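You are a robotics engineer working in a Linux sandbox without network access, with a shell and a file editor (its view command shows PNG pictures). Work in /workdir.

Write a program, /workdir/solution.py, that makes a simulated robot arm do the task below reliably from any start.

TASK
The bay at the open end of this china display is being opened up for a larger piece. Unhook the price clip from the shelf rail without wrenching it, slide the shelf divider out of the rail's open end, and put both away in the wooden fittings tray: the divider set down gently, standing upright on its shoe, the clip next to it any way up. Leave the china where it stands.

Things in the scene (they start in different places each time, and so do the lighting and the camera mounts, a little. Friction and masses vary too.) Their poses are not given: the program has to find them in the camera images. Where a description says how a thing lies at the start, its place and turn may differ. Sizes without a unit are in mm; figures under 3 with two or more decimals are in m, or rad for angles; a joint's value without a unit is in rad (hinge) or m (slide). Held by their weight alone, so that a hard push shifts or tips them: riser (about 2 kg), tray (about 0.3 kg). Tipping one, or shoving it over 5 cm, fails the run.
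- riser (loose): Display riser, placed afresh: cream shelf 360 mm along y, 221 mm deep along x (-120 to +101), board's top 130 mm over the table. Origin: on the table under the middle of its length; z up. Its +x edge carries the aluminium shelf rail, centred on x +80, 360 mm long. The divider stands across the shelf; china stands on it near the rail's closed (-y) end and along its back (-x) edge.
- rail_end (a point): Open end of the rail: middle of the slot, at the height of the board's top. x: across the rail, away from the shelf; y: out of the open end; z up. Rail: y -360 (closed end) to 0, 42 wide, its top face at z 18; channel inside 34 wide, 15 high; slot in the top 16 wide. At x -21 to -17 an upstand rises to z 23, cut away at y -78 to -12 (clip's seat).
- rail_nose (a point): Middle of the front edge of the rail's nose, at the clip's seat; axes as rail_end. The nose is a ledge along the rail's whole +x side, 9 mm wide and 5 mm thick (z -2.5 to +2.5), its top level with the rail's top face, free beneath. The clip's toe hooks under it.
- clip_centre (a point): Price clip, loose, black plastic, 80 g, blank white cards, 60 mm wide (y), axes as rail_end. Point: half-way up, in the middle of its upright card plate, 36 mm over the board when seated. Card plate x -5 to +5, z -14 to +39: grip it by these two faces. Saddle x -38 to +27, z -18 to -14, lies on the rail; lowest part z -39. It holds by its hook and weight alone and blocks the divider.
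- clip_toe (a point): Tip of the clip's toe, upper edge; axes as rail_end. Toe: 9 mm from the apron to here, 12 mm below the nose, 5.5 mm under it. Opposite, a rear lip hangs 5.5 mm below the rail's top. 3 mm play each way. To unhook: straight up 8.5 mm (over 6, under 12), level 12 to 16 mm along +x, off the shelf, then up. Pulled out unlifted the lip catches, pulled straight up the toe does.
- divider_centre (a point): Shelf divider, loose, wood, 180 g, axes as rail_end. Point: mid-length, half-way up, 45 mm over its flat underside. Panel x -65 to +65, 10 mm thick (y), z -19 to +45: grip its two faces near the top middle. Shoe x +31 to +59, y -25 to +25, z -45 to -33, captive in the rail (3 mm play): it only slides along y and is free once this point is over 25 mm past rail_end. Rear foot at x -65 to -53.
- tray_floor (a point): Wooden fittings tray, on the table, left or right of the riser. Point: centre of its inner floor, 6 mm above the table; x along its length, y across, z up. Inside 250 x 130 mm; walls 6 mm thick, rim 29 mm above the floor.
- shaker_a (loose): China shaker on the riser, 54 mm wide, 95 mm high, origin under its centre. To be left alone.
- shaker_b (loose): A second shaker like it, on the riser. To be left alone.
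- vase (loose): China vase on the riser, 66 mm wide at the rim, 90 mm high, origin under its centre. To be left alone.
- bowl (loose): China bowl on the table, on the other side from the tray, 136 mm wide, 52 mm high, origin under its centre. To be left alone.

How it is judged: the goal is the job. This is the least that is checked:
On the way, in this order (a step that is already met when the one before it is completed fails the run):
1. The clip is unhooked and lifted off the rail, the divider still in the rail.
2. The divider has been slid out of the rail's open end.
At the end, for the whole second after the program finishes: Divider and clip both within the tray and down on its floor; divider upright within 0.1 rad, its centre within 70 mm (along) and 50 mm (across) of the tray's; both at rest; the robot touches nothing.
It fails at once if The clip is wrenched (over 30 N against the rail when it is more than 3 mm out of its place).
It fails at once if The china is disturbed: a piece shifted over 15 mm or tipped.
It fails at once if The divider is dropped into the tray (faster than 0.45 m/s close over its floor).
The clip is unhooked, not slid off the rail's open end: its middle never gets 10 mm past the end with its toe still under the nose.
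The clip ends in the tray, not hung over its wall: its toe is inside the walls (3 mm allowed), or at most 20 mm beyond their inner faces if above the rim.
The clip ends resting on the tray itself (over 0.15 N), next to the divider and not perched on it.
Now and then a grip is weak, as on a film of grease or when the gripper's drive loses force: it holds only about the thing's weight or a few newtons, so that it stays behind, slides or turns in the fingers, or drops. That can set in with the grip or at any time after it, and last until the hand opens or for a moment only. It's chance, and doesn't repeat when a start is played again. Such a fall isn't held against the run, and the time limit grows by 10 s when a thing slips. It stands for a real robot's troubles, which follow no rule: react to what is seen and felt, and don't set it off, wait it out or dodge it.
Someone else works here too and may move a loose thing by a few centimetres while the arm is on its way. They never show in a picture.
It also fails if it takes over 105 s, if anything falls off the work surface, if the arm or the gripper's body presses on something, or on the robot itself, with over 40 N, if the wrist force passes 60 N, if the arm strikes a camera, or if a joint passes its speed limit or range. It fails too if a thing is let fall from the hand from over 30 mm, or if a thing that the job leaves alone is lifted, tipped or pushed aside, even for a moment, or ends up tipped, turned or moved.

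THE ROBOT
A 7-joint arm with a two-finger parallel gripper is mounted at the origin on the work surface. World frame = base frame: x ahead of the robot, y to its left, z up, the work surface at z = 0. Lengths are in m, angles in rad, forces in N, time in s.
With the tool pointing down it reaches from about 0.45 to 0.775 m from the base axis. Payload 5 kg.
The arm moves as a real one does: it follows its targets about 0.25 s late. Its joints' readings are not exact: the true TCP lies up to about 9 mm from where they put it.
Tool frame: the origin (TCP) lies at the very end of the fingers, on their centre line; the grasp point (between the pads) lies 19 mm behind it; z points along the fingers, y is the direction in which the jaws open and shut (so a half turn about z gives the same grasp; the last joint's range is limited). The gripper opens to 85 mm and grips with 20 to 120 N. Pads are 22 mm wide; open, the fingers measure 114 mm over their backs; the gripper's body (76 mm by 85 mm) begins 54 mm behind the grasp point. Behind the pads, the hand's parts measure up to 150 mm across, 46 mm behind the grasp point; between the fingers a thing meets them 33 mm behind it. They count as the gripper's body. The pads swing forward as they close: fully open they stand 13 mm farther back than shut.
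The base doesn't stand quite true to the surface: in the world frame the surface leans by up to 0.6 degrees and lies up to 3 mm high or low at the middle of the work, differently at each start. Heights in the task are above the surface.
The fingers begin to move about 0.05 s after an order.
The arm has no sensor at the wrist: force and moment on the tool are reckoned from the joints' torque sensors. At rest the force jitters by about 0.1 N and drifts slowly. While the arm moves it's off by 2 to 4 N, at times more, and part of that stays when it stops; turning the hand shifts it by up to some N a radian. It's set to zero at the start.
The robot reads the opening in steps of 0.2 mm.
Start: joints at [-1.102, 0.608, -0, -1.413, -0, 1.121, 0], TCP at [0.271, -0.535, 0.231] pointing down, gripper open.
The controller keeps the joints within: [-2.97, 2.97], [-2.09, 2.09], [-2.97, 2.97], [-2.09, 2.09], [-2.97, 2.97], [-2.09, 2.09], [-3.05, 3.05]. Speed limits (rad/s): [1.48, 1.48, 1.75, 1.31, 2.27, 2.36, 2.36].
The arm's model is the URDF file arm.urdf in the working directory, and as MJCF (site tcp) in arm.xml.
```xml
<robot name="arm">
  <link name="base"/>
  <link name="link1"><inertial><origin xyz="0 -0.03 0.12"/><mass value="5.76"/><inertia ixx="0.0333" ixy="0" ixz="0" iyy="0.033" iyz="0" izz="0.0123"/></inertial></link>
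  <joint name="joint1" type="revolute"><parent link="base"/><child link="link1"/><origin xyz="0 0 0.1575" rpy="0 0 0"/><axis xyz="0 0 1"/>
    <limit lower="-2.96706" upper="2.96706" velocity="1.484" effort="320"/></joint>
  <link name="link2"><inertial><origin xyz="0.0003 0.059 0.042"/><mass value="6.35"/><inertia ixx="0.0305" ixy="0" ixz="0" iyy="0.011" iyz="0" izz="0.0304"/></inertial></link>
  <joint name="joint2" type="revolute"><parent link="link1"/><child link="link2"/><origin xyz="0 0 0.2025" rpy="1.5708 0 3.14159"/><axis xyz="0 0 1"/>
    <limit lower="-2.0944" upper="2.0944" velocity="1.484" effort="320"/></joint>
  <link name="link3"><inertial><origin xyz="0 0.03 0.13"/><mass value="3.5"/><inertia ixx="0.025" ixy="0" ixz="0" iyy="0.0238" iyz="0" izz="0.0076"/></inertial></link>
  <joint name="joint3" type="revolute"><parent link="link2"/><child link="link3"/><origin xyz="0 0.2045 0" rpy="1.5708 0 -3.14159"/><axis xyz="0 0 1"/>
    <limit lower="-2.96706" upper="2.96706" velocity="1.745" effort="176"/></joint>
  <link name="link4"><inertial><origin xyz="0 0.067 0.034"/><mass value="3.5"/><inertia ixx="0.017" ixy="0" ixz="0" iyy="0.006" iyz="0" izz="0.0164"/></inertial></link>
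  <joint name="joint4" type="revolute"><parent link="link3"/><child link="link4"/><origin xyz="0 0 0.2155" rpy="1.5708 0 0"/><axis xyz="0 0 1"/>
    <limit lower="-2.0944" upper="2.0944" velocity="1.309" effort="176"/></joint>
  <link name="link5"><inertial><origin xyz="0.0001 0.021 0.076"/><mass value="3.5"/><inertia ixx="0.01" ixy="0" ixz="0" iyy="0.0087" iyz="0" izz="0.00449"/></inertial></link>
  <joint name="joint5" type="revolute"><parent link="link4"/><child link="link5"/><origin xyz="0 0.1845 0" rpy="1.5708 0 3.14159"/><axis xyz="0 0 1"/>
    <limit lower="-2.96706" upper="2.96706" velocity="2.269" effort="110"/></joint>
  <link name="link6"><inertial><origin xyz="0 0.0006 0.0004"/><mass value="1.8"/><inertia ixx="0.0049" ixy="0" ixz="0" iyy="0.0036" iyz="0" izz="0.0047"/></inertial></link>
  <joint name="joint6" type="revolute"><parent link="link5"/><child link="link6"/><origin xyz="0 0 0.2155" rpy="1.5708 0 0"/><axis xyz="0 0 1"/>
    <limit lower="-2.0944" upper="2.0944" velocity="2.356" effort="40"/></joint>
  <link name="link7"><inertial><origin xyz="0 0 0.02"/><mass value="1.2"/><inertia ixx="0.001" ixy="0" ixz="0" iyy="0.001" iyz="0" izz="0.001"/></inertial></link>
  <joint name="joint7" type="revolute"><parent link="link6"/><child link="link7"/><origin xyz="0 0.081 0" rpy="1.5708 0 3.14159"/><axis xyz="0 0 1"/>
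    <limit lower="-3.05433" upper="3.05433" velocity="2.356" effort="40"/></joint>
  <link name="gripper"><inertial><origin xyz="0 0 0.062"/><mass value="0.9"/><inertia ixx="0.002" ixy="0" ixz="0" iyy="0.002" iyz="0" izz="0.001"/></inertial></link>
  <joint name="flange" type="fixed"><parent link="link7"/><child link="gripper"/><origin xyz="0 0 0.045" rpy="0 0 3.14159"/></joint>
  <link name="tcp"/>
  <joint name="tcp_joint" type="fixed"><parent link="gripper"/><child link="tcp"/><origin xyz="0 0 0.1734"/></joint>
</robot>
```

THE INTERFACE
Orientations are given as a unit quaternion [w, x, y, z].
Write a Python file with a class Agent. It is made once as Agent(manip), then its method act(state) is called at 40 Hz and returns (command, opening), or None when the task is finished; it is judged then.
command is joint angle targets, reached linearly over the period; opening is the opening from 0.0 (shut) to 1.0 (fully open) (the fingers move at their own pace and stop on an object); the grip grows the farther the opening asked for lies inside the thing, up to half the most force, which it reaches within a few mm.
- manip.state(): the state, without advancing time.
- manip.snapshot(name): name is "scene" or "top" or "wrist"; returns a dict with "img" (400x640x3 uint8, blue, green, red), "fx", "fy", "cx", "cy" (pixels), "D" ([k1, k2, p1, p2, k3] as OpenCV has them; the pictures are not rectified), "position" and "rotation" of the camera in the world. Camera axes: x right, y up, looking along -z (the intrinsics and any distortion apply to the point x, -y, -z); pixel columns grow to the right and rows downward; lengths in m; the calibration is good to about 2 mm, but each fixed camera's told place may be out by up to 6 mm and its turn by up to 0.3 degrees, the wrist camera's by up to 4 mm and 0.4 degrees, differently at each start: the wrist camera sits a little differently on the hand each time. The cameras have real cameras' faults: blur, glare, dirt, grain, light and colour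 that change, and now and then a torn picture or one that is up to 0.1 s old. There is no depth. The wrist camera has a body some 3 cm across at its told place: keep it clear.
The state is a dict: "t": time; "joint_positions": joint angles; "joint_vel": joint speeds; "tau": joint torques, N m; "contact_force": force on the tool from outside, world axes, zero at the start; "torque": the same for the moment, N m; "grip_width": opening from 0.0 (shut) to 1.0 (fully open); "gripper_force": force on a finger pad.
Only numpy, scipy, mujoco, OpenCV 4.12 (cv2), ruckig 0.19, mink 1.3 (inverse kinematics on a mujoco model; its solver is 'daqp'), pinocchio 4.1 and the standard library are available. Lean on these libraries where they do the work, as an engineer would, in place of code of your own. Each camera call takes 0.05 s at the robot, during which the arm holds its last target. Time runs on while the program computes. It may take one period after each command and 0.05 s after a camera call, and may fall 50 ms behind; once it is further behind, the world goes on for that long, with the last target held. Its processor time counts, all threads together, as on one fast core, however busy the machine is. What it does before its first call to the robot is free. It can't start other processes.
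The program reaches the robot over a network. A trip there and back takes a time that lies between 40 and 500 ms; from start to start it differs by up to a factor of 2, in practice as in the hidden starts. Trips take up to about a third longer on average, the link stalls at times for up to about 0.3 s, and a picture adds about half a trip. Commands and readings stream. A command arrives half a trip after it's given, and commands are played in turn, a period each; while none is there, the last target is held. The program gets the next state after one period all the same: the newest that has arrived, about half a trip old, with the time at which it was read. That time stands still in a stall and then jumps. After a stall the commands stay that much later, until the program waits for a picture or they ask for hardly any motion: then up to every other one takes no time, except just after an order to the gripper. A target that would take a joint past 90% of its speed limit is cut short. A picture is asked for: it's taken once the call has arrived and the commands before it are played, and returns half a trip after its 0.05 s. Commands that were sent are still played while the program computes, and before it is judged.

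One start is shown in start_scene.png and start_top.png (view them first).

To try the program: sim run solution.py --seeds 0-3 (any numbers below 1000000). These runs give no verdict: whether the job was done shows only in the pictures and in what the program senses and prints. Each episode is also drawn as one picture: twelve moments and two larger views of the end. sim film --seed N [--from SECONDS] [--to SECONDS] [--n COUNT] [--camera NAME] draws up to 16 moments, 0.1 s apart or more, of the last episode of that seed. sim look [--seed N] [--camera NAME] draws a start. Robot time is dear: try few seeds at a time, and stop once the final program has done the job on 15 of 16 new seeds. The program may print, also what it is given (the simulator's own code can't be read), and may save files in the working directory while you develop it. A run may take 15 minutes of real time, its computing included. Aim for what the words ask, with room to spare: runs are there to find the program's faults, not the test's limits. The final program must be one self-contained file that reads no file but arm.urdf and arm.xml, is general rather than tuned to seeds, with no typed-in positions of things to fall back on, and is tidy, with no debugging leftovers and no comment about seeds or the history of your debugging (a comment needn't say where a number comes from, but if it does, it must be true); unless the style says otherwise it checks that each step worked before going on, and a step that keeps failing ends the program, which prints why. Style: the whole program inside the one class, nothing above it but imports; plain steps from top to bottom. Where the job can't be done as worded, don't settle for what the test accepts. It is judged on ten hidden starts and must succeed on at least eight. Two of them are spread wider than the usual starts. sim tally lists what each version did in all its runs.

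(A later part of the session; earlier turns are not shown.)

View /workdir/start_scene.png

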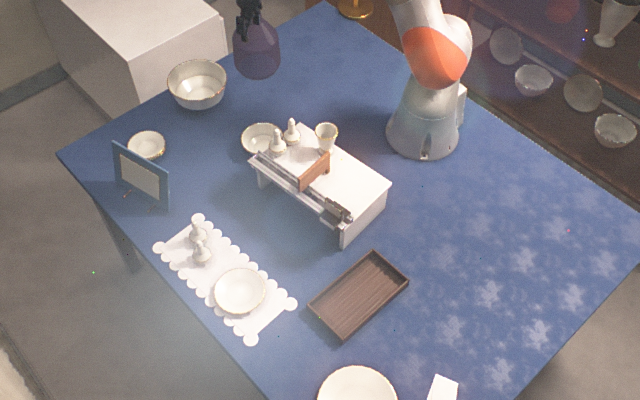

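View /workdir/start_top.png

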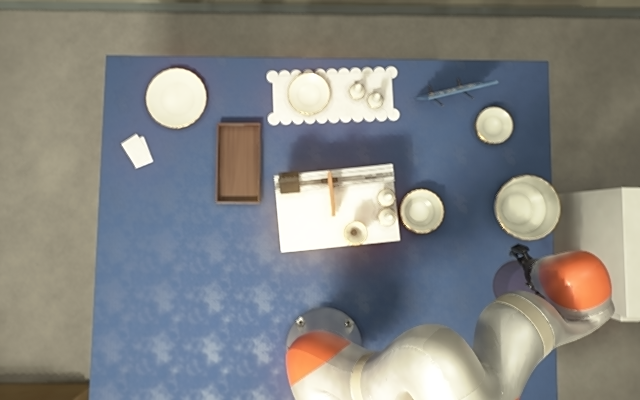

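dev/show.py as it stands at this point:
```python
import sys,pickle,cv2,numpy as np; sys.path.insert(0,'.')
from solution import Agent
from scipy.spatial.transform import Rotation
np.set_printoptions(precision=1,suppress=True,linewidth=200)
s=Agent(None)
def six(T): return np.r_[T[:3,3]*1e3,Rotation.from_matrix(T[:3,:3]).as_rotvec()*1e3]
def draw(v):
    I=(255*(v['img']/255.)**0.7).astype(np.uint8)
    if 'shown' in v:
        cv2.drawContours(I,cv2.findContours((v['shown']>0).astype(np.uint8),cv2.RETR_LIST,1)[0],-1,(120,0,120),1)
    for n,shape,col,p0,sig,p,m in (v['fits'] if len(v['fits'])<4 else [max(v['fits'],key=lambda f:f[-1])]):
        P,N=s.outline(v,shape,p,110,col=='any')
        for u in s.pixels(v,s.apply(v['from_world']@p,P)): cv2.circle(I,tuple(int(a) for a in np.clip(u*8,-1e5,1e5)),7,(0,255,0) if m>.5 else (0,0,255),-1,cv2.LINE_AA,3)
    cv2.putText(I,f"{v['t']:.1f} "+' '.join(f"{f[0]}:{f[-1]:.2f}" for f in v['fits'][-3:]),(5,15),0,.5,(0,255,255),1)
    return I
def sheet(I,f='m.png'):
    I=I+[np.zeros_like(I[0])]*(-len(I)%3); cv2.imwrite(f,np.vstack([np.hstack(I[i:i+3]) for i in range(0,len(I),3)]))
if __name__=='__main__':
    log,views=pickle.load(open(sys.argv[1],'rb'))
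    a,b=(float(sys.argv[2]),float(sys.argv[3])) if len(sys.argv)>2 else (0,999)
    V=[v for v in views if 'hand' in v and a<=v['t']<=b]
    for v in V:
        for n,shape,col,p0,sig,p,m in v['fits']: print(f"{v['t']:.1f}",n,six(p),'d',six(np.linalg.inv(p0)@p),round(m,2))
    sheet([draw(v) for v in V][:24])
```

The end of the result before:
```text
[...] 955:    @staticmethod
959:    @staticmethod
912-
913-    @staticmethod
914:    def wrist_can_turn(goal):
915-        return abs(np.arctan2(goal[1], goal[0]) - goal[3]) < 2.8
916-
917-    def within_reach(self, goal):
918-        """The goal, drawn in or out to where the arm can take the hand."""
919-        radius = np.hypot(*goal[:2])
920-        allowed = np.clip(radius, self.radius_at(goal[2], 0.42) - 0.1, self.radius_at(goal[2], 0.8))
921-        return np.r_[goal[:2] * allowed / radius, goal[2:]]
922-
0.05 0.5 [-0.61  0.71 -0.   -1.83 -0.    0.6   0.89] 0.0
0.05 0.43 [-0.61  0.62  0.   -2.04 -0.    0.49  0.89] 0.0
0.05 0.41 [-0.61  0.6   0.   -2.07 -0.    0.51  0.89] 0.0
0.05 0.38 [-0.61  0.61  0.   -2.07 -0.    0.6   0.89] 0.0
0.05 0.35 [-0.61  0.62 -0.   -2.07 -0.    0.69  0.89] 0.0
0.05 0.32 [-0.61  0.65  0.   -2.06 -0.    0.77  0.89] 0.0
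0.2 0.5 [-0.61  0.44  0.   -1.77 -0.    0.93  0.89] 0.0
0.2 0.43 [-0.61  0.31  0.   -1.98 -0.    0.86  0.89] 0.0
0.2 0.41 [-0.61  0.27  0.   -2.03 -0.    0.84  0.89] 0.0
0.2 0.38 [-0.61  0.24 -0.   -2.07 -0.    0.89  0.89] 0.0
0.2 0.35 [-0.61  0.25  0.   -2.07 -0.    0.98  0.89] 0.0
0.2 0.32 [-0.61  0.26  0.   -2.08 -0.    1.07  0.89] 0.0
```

```bash
cd /workdir; cat solution.py dev/shim.py > dev/run.py; sim run dev/run.py --seeds 508,559 | tee o.txt; sim tally | tail -2; for f in $(grep -o 'data/r_[0-9_]*.pkl' o.txt | tac); do python3 dev/show.py $f 16 70 | grep -v "RISER\|PANEL"; done
```

View /workdir/m.png

```text
seed 508: ran (61.27 s, 5.59 s of it while the program computed)
  peaks (forces smoothed over 0.04 s; joint_speed as a share of its limit): {'wrist_N': 19.42, 'joint_speed': 0.69}; upsets: ['tray was moved 34 mm at 19.3 s']
  printed:
     15.0 clip unhooked   [ 0.2 0.1]
     29.7 clip in the tray   [ rel z0.9 g7 Fmax16]
     44.0 divider out of the rail   [ -0.2]
     58.8 divider upright in the tray   [ rel z1.4 g7 Fmax20]
     58.8 done   []
    file data/r_1799226119_4067.pkl trip 0.09
seed 559: ran (58.17 s, 5.75 s of it while the program computed)
  peaks (forces smoothed over 0.04 s; joint_speed as a share of its limit): {'wrist_N': 20.59, 'joint_speed': 0.74}
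  printed:
     15.1 clip unhooked   [ -0.4 -0.3]
     27.9 clip in the tray   [ rel z1.6 g7 Fmax20]
     43.0 divider out of the rail   [ 0.2]
     55.7 divider upright in the tray   [ rel z1.9 g7 Fmax20]
     55.7 done   []
    file data/r_1799226119_4002.pkl trip 0.1
seed 508 drawn, picture: /workdir/pics/film_48_508.png
seed 559 drawn, picture: /workdir/pics/film_48_559.png
2 run
version 20, dev/run.py: 2 runs, on seeds 508,559; peak wrist force 21 N, highest fall 1 mm, largest shift of a thing to be left alone 0 mm
The program as it stands hasn't run.
18.6 TRAY [388.2 266.3   1.8   0.    0.   31.9] d [ -3.6  -2.5  -4.2   0.    0.  -17.4] 0.99
18.6 CLIP [324.7 289.3 145.8  -7.3  -0.1  51.7] d [-0.4 -0.5  0.7 -7.2 -0.   2.5] 0.73
18.6 CLIP [324.6 289.2 145.8 -10.1  -0.3  51.4] d [-0.4  0.3 -1.3 40.  -0.1  2.2] 0.71
18.6 CLIP [324.6 289.2 145.7  -8.   -0.2  53.9] d [-0.1 -0.  -0.1 -0.8 -0.   2.1] 0.74
20.5 TRAY [388.7 266.    0.9   0.    0.   28.1] d [ 0.5 -0.3 -0.8  0.   0.  -3.7] 0.98
20.5 CLIP [321.7 281.2  85.1  -8.1  -0.1  33.4] d [-0.5 -1.   2.2 -8.  -0.   1.5] 0.8
20.5 CLIP [321.7 281.1  85.1  -9.5  -0.1  33.2] d [-0.4 -0.3  0.2 40.5 -0.1  1.3] 0.81
20.5 CLIP [321.6 281.2  85.   -8.6  -0.1  35.1] d [-0.1  0.  -0.2 -0.5 -0.   1.7] 0.79
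28.1 TRAY [387.9 266.3   1.8   0.    0.   30. ] d [-0.7  0.3  0.9  0.   0.   1.9] 1.0
28.1 CLIP [ 313.   281.    34.     6.6 -290.    45. ] d [-2.  -1.1 -0.7  4.9 -0.  16.5] 0.76
28.1 CLIP [317.  282.2  39.   -0.1   0.1  36.2] d [ 2.3 -0.  -1.8 -0.  -0.   8.1] 0.47
45.7 TRAY [389.  266.4   2.1   0.    0.   29.2] d [ 1.1  0.1  0.3  0.   0.  -0.9] 0.97
45.7 DIVIDER [431.6 283.8 147.3  -0.   -4.1  28.7] d [-1.  -0.5  0.4 -0.  -4.3 -1.3] 0.91
45.7 DIVIDER [432.4 283.8 148.3  -0.3  18.4  28. ] d [ 0.3 -0.5  1.3  0.1 -6.8 -2.1] 0.85
45.7 DIVIDER [431.5 283.7 146.8  -0.   -4.3  28.7] d [-0.1 -0.1 -0.5  0.  -0.2 -0. ] 0.91
47.8 TRAY [388.8 265.8   1.5   0.    0.   30.5] d [-0.3 -0.6 -0.6  0.   0.   1.4] 0.96
47.8 DIVIDER [432.6 283.8  89.8  -0.   -2.5  27.7] d [-1.1 -0.6  0.6 -0.  -2.7 -1.5] 0.72
47.8 DIVIDER [433.2 283.8  90.3  -0.3  15.4  27.3] d [ 0.1 -0.6  1.   0.  -9.8 -1.8] 0.63
47.8 DIVIDER [432.5 283.6  88.9  -0.   -2.1  27.6] d [-0.2 -0.2 -1.  -0.   0.5 -0.1] 0.66
55.9 TRAY [389.3 266.1   2.    0.    0.   31.9] d [0.6 0.3 0.5 0.  0.  1.4] 1.0
55.9 DIVIDER [431.9 282.9  48.2   0.    0.   30.4] d [-1.5 -0.8  1.7  0.   0.  -0.1] 0.8
20.0 TRAY [ 347.4 -216.1   -2.4    0.     0.    68.5] d [-1.4  1.7 -8.4  0.   0.   7.3] 0.99
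20.0 CLIP [ 310.6 -242.2  147.7   40.    47.   113.5] d [ 0.1 -1.1  0.2 -1.   0.   4.3] 0.74
20.0 CLIP [ 310.6 -242.2  147.5   38.4   46.9  113.9] d [ 0.  -1.   4.  -2.7  0.   4.7] 0.77
20.0 CLIP [ 310.8 -242.6  148.7   41.6   47.   115.7] d [ 0.1 -0.3  1.   1.6 -0.   2.2] 0.78
22.1 TRAY [ 347.9 -216.3   -2.     0.     0.    70.7] d [  0.5  -0.2   0.3   0.    0.  -45.8] 0.99
22.1 CLIP [ 286.5 -241.4   87.5  117.8  118.1   69.7] d [ 0.6 -1.4  3.2 11.7 -0.   2. ] 0.84
22.1 CLIP [ 286.5 -241.5   87.5  116.   118.    69.5] d [ 0.6 -1.5  7.1  9.9  0.   1.7] 0.84
22.1 CLIP [ 286.9 -241.9   88.6  120.   118.1   70.1] d [ 0.2 -0.4  1.2  2.2  0.   0.5] 0.84
29.9 TRAY [ 347.3 -215.6   -1.9    0.     0.    70.9] d [-0.6  0.7  0.1  0.   0.   0.2] 0.99
29.9 CLIP [ 278.4 -243.3   33.7   10.3 -289.9   70.6] d [ 0.8 -3.3  2.1 -1.6  0.  -5.4] 0.75
29.9 CLIP [ 291.3 -246.    43.3  104.4  116.4   76. ] d [ 1.1 -1.9  0.7 -0.6  0.6  5.4] 0.74
48.8 TRAY [ 347.  -219.3   -1.4    0.     0.    78.4] d [-0.5  2.3  0.5  0.   0.   7.5] 0.98
48.8 DIVIDER [ 392.7 -233.8  144.    -0.4   13.5   69.5] d [-0.9 -0.2  0.7  0.  13.4 -1.4] 0.67
48.8 DIVIDER [ 392.7 -233.8  141.4   -0.7   21.4   71.6] d [  0.2  -0.3   0.   -0.  -28.7   0.7] 0.75
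48.8 DIVIDER [ 392.6 -233.9  141.5   -0.6   17.8   72.1] d [-0.1 -0.1  0.1 -0.  -3.6  0.6] 0.72
51.0 TRAY [ 346.9 -219.    -1.5    0.     0.    73.6] d [-0.1  0.3 -0.1  0.   0.  -4.8] 0.97
51.0 DIVIDER [ 393.3 -237.5   85.9    0.3   -6.6   76.2] d [-0.2 -0.3  0.3 -0.  -6.7 -2.2] 0.77
51.0 DIVIDER [ 393.  -237.6   82.1   -1.4   38.5   76.9] d [  0.7  -0.3  -1.7   0.1 -11.6  -1.5] 0.67
51.0 DIVIDER [ 393.3 -237.6   86.2    0.3   -6.7   75.1] d [-0.  -0.1  0.3 -0.  -0.1 -1.2] 0.78
59.0 TRAY [ 347.1 -218.4   -1.     0.     0.    72.9] d [ 0.2  0.6  0.5  0.   0.  -0.7] 0.98
59.0 DIVIDER [ 392.5 -237.3   46.5    0.     0.    79.3] d [-0.9 -0.3  3.1  0.   0.   5.7] 0.72
```

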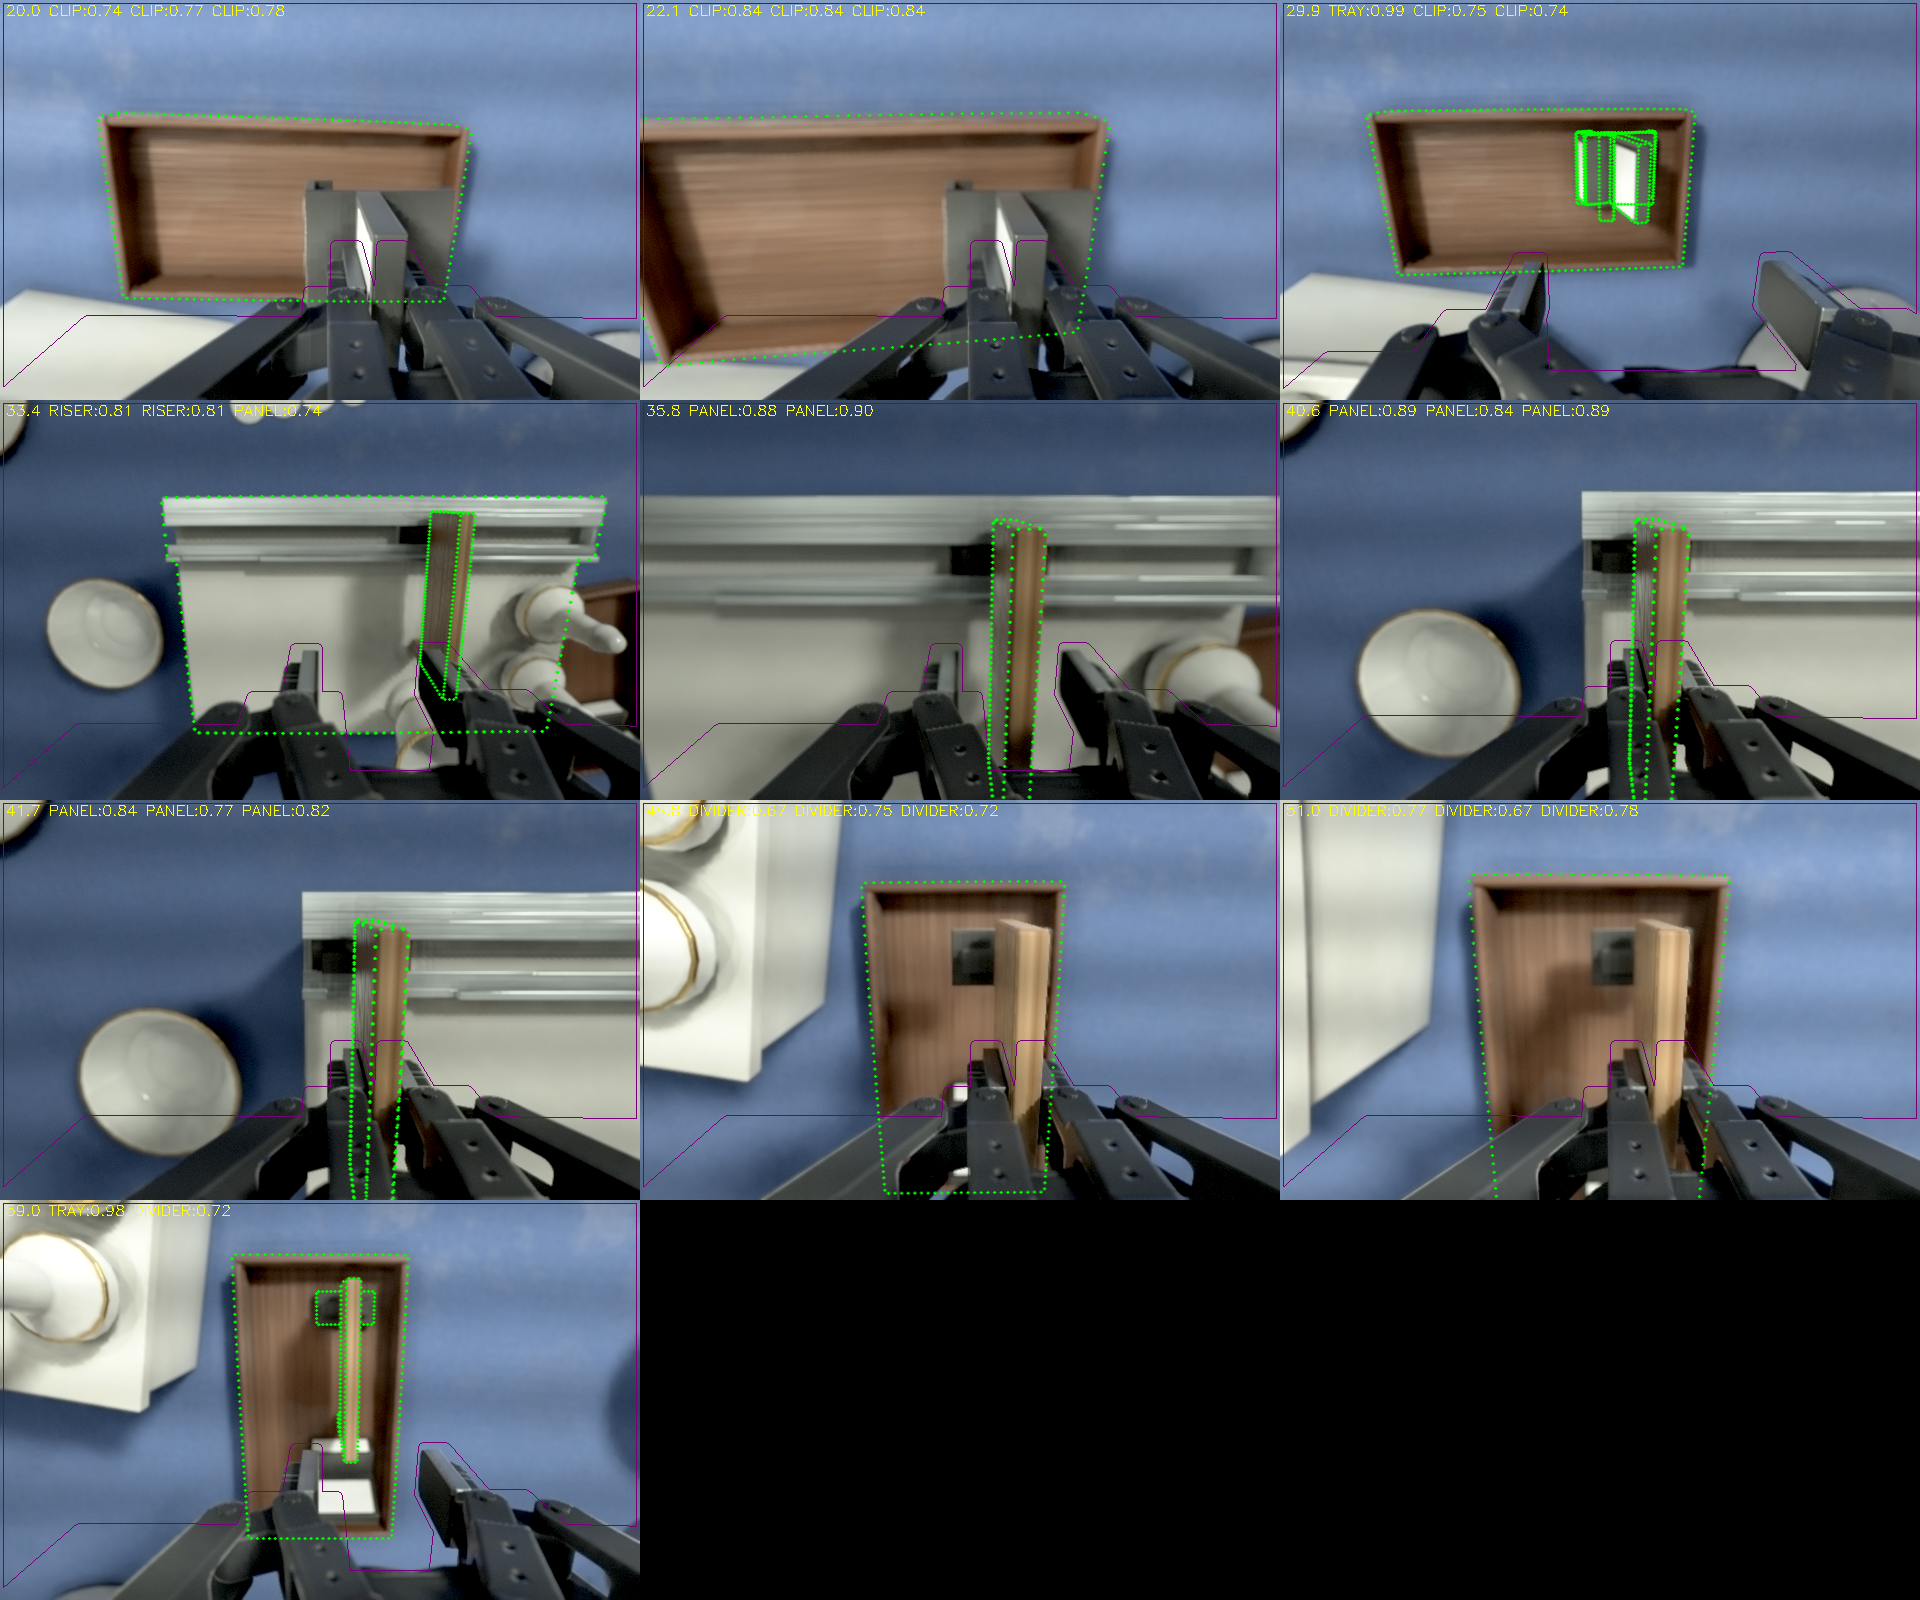

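```bash
cd /workdir; awk 'length>120{print FNR": "length}' solution.py; cat > dev/ends.py <<'E'
import sys,re,cv2,numpy as np
fs=re.findall(r'picture: (\S+)',open(sys.argv[1]).read()); I=[]
for f in fs:
    a=cv2.imread(f); b=a[675:].copy(); b=np.hstack([cv2.resize(a[:225,:300],(600,450),interpolation=cv2.INTER_CUBIC),b]); cv2.putText(b,f.split('_')[-1],(610,40),0,1,(0,255,255),2); I.append(b)
cv2.imwrite('m.png',np.vstack(I))
E
sim run solution.py --seeds 300-303 | tee o.txt; python3 dev/ends.py o.txt; sim tally | tail -2
```

View /workdir/m.png

```text
seed 300: ran (59.81 s, 4.62 s of it while the program computed)
  peaks (forces smoothed over 0.04 s; joint_speed as a share of its limit): {'wrist_N': 19.57, 'joint_speed': 0.6}; upsets: ['tray was moved 15 mm at 19.1 s']
  printed:
     15.0 s: clip unhooked
     29.0 s: clip in the tray
     42.4 s: divider out of the rail
     57.5 s: divider upright in the tray
     57.5 s: done
seed 301: ran (65.48 s, 4.84 s of it while the program computed)
  peaks (forces smoothed over 0.04 s; joint_speed as a share of its limit): {'wrist_N': 17.7, 'joint_speed': 0.63}; upsets: ['tray was moved 23 mm at 25.2 s']
  printed:
     11.7 s: the clip did not come up with the hand
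     21.2 s: clip unhooked
     35.4 s: clip in the tray
     49.1 s: divider out of the rail
     63.3 s: divider upright in the tray
     63.3 s: done
seed 302: ran (62.3 s, 5.07 s of it while the program computed)
  peaks (forces smoothed over 0.04 s; joint_speed as a share of its limit): {'wrist_N': 24.94, 'joint_speed': 0.75}; upsets: ['tray was moved 35 mm at 16.7 s']
  printed:
     15.0 s: clip unhooked
     29.3 s: clip in the tray
     40.2 s: the divider did not come up with the hand
     47.8 s: divider out of the rail
     60.1 s: divider upright in the tray
     60.1 s: done
seed 303: ran (56.41 s, 4.51 s of it while the program computed)
  peaks (forces smoothed over 0.04 s; joint_speed as a share of its limit): {'wrist_N': 29.75, 'joint_speed': 0.74}
  printed:
     15.3 s: clip unhooked
     28.0 s: clip in the tray
     41.7 s: divider out of the rail
     54.0 s: divider upright in the tray
     54.0 s: done
seed 300 drawn, picture: /workdir/pics/film_52_300.png
seed 301 drawn, picture: /workdir/pics/film_52_301.png
seed 302 drawn, picture: /workdir/pics/film_52_302.png
seed 303 drawn, picture: /workdir/pics/film_52_303.png
4 run
version 20, dev/run.py: 2 runs, on seeds 508,559; peak wrist force 21 N, highest fall 1 mm, largest shift of a thing to be left alone 0 mm
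version 21, solution.py as it stands: 4 runs, on seeds 300-303; peak wrist force 30 N, highest fall 0 mm, largest shift of a thing to be left alone 0 mm
```

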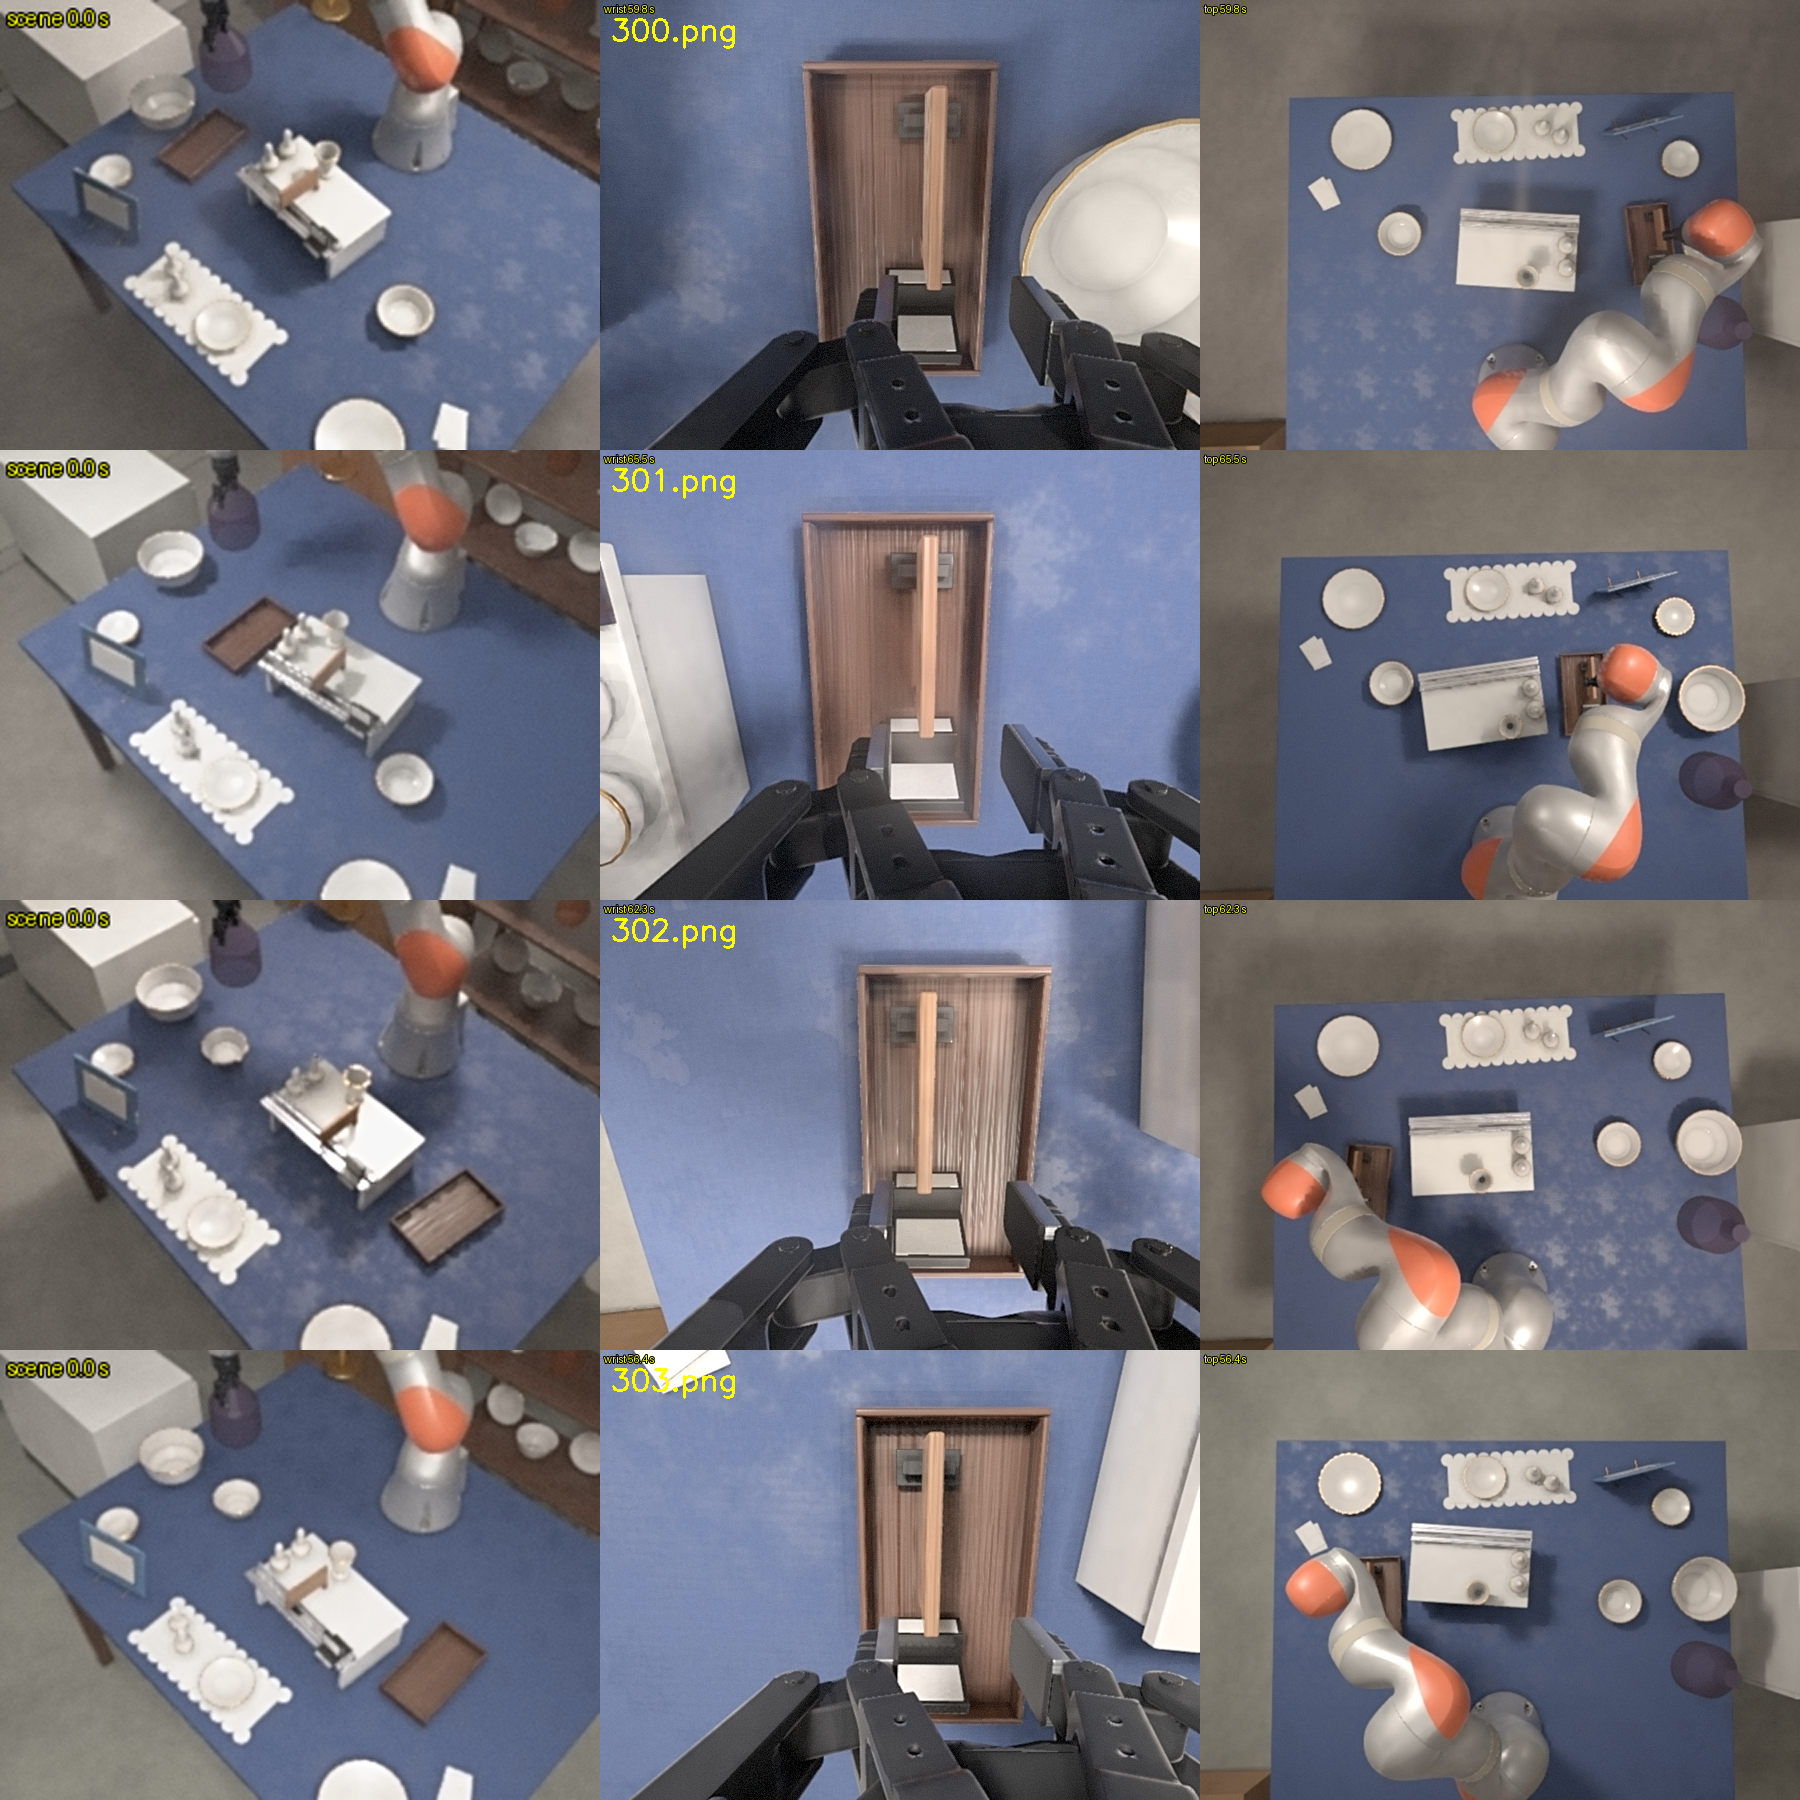

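```bash
cd /workdir; sim run solution.py --seeds 304-307 | tee o.txt; python3 dev/ends.py o.txt; sim tally | tail -1
```

View /workdir/m.png

```text
seed 304: ran (61.23 s, 4.04 s of it while the program computed)
  peaks (forces smoothed over 0.04 s; joint_speed as a share of its limit): {'wrist_N': 22.5, 'joint_speed': 0.68}
  printed:
     15.6 s: clip unhooked
     29.7 s: clip in the tray
     44.2 s: divider out of the rail
     58.8 s: divider upright in the tray
     58.8 s: done
seed 305: ran (54.13 s, 3.57 s of it while the program computed)
  peaks (forces smoothed over 0.04 s; joint_speed as a share of its limit): {'wrist_N': 20.36, 'joint_speed': 0.75}; upsets: ['tray was moved 32 mm at 16.7 s']
  printed:
     15.1 s: clip unhooked
     26.9 s: clip in the tray
     40.0 s: divider out of the rail
     52.0 s: divider upright in the tray
     52.0 s: done
seed 306: ran (60.67 s, 4.31 s of it while the program computed)
  peaks (forces smoothed over 0.04 s; joint_speed as a share of its limit): {'wrist_N': 20.7, 'joint_speed': 0.75}; upsets: ['tray was moved 31 mm at 6.4 s']
  printed:
     14.9 s: clip unhooked
     27.7 s: clip in the tray
     38.8 s: the divider did not come up with the hand
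     46.4 s: divider out of the rail
     58.3 s: divider upright in the tray
     58.3 s: done
seed 307: ran (61.99 s, 4.17 s of it while the program computed)
  peaks (forces smoothed over 0.04 s; joint_speed as a share of its limit): {'wrist_N': 17.87, 'joint_speed': 0.75}
  printed:
     14.7 s: clip unhooked
     26.3 s: clip in the tray
     38.3 s: the divider did not come up with the hand
     43.5 s: the divider did not come up with the hand
     48.9 s: the divider did not come up with the hand
     54.2 s: the divider did not come up with the hand
     59.6 s: the divider did not come up with the hand
     60.6 s: stopped, because the divider will not come out of the rail
seed 304 drawn, picture: /workdir/pics/film_56_304.png
seed 305 drawn, picture: /workdir/pics/film_56_305.png
seed 306 drawn, picture: /workdir/pics/film_56_306.png
seed 307 drawn, picture: /workdir/pics/film_56_307.png
4 run
version 21, solution.py as it stands: 8 runs, on seeds 300-307; peak wrist force 30 N, highest fall 1 mm, largest shift of a thing to be left alone 0 mm
```

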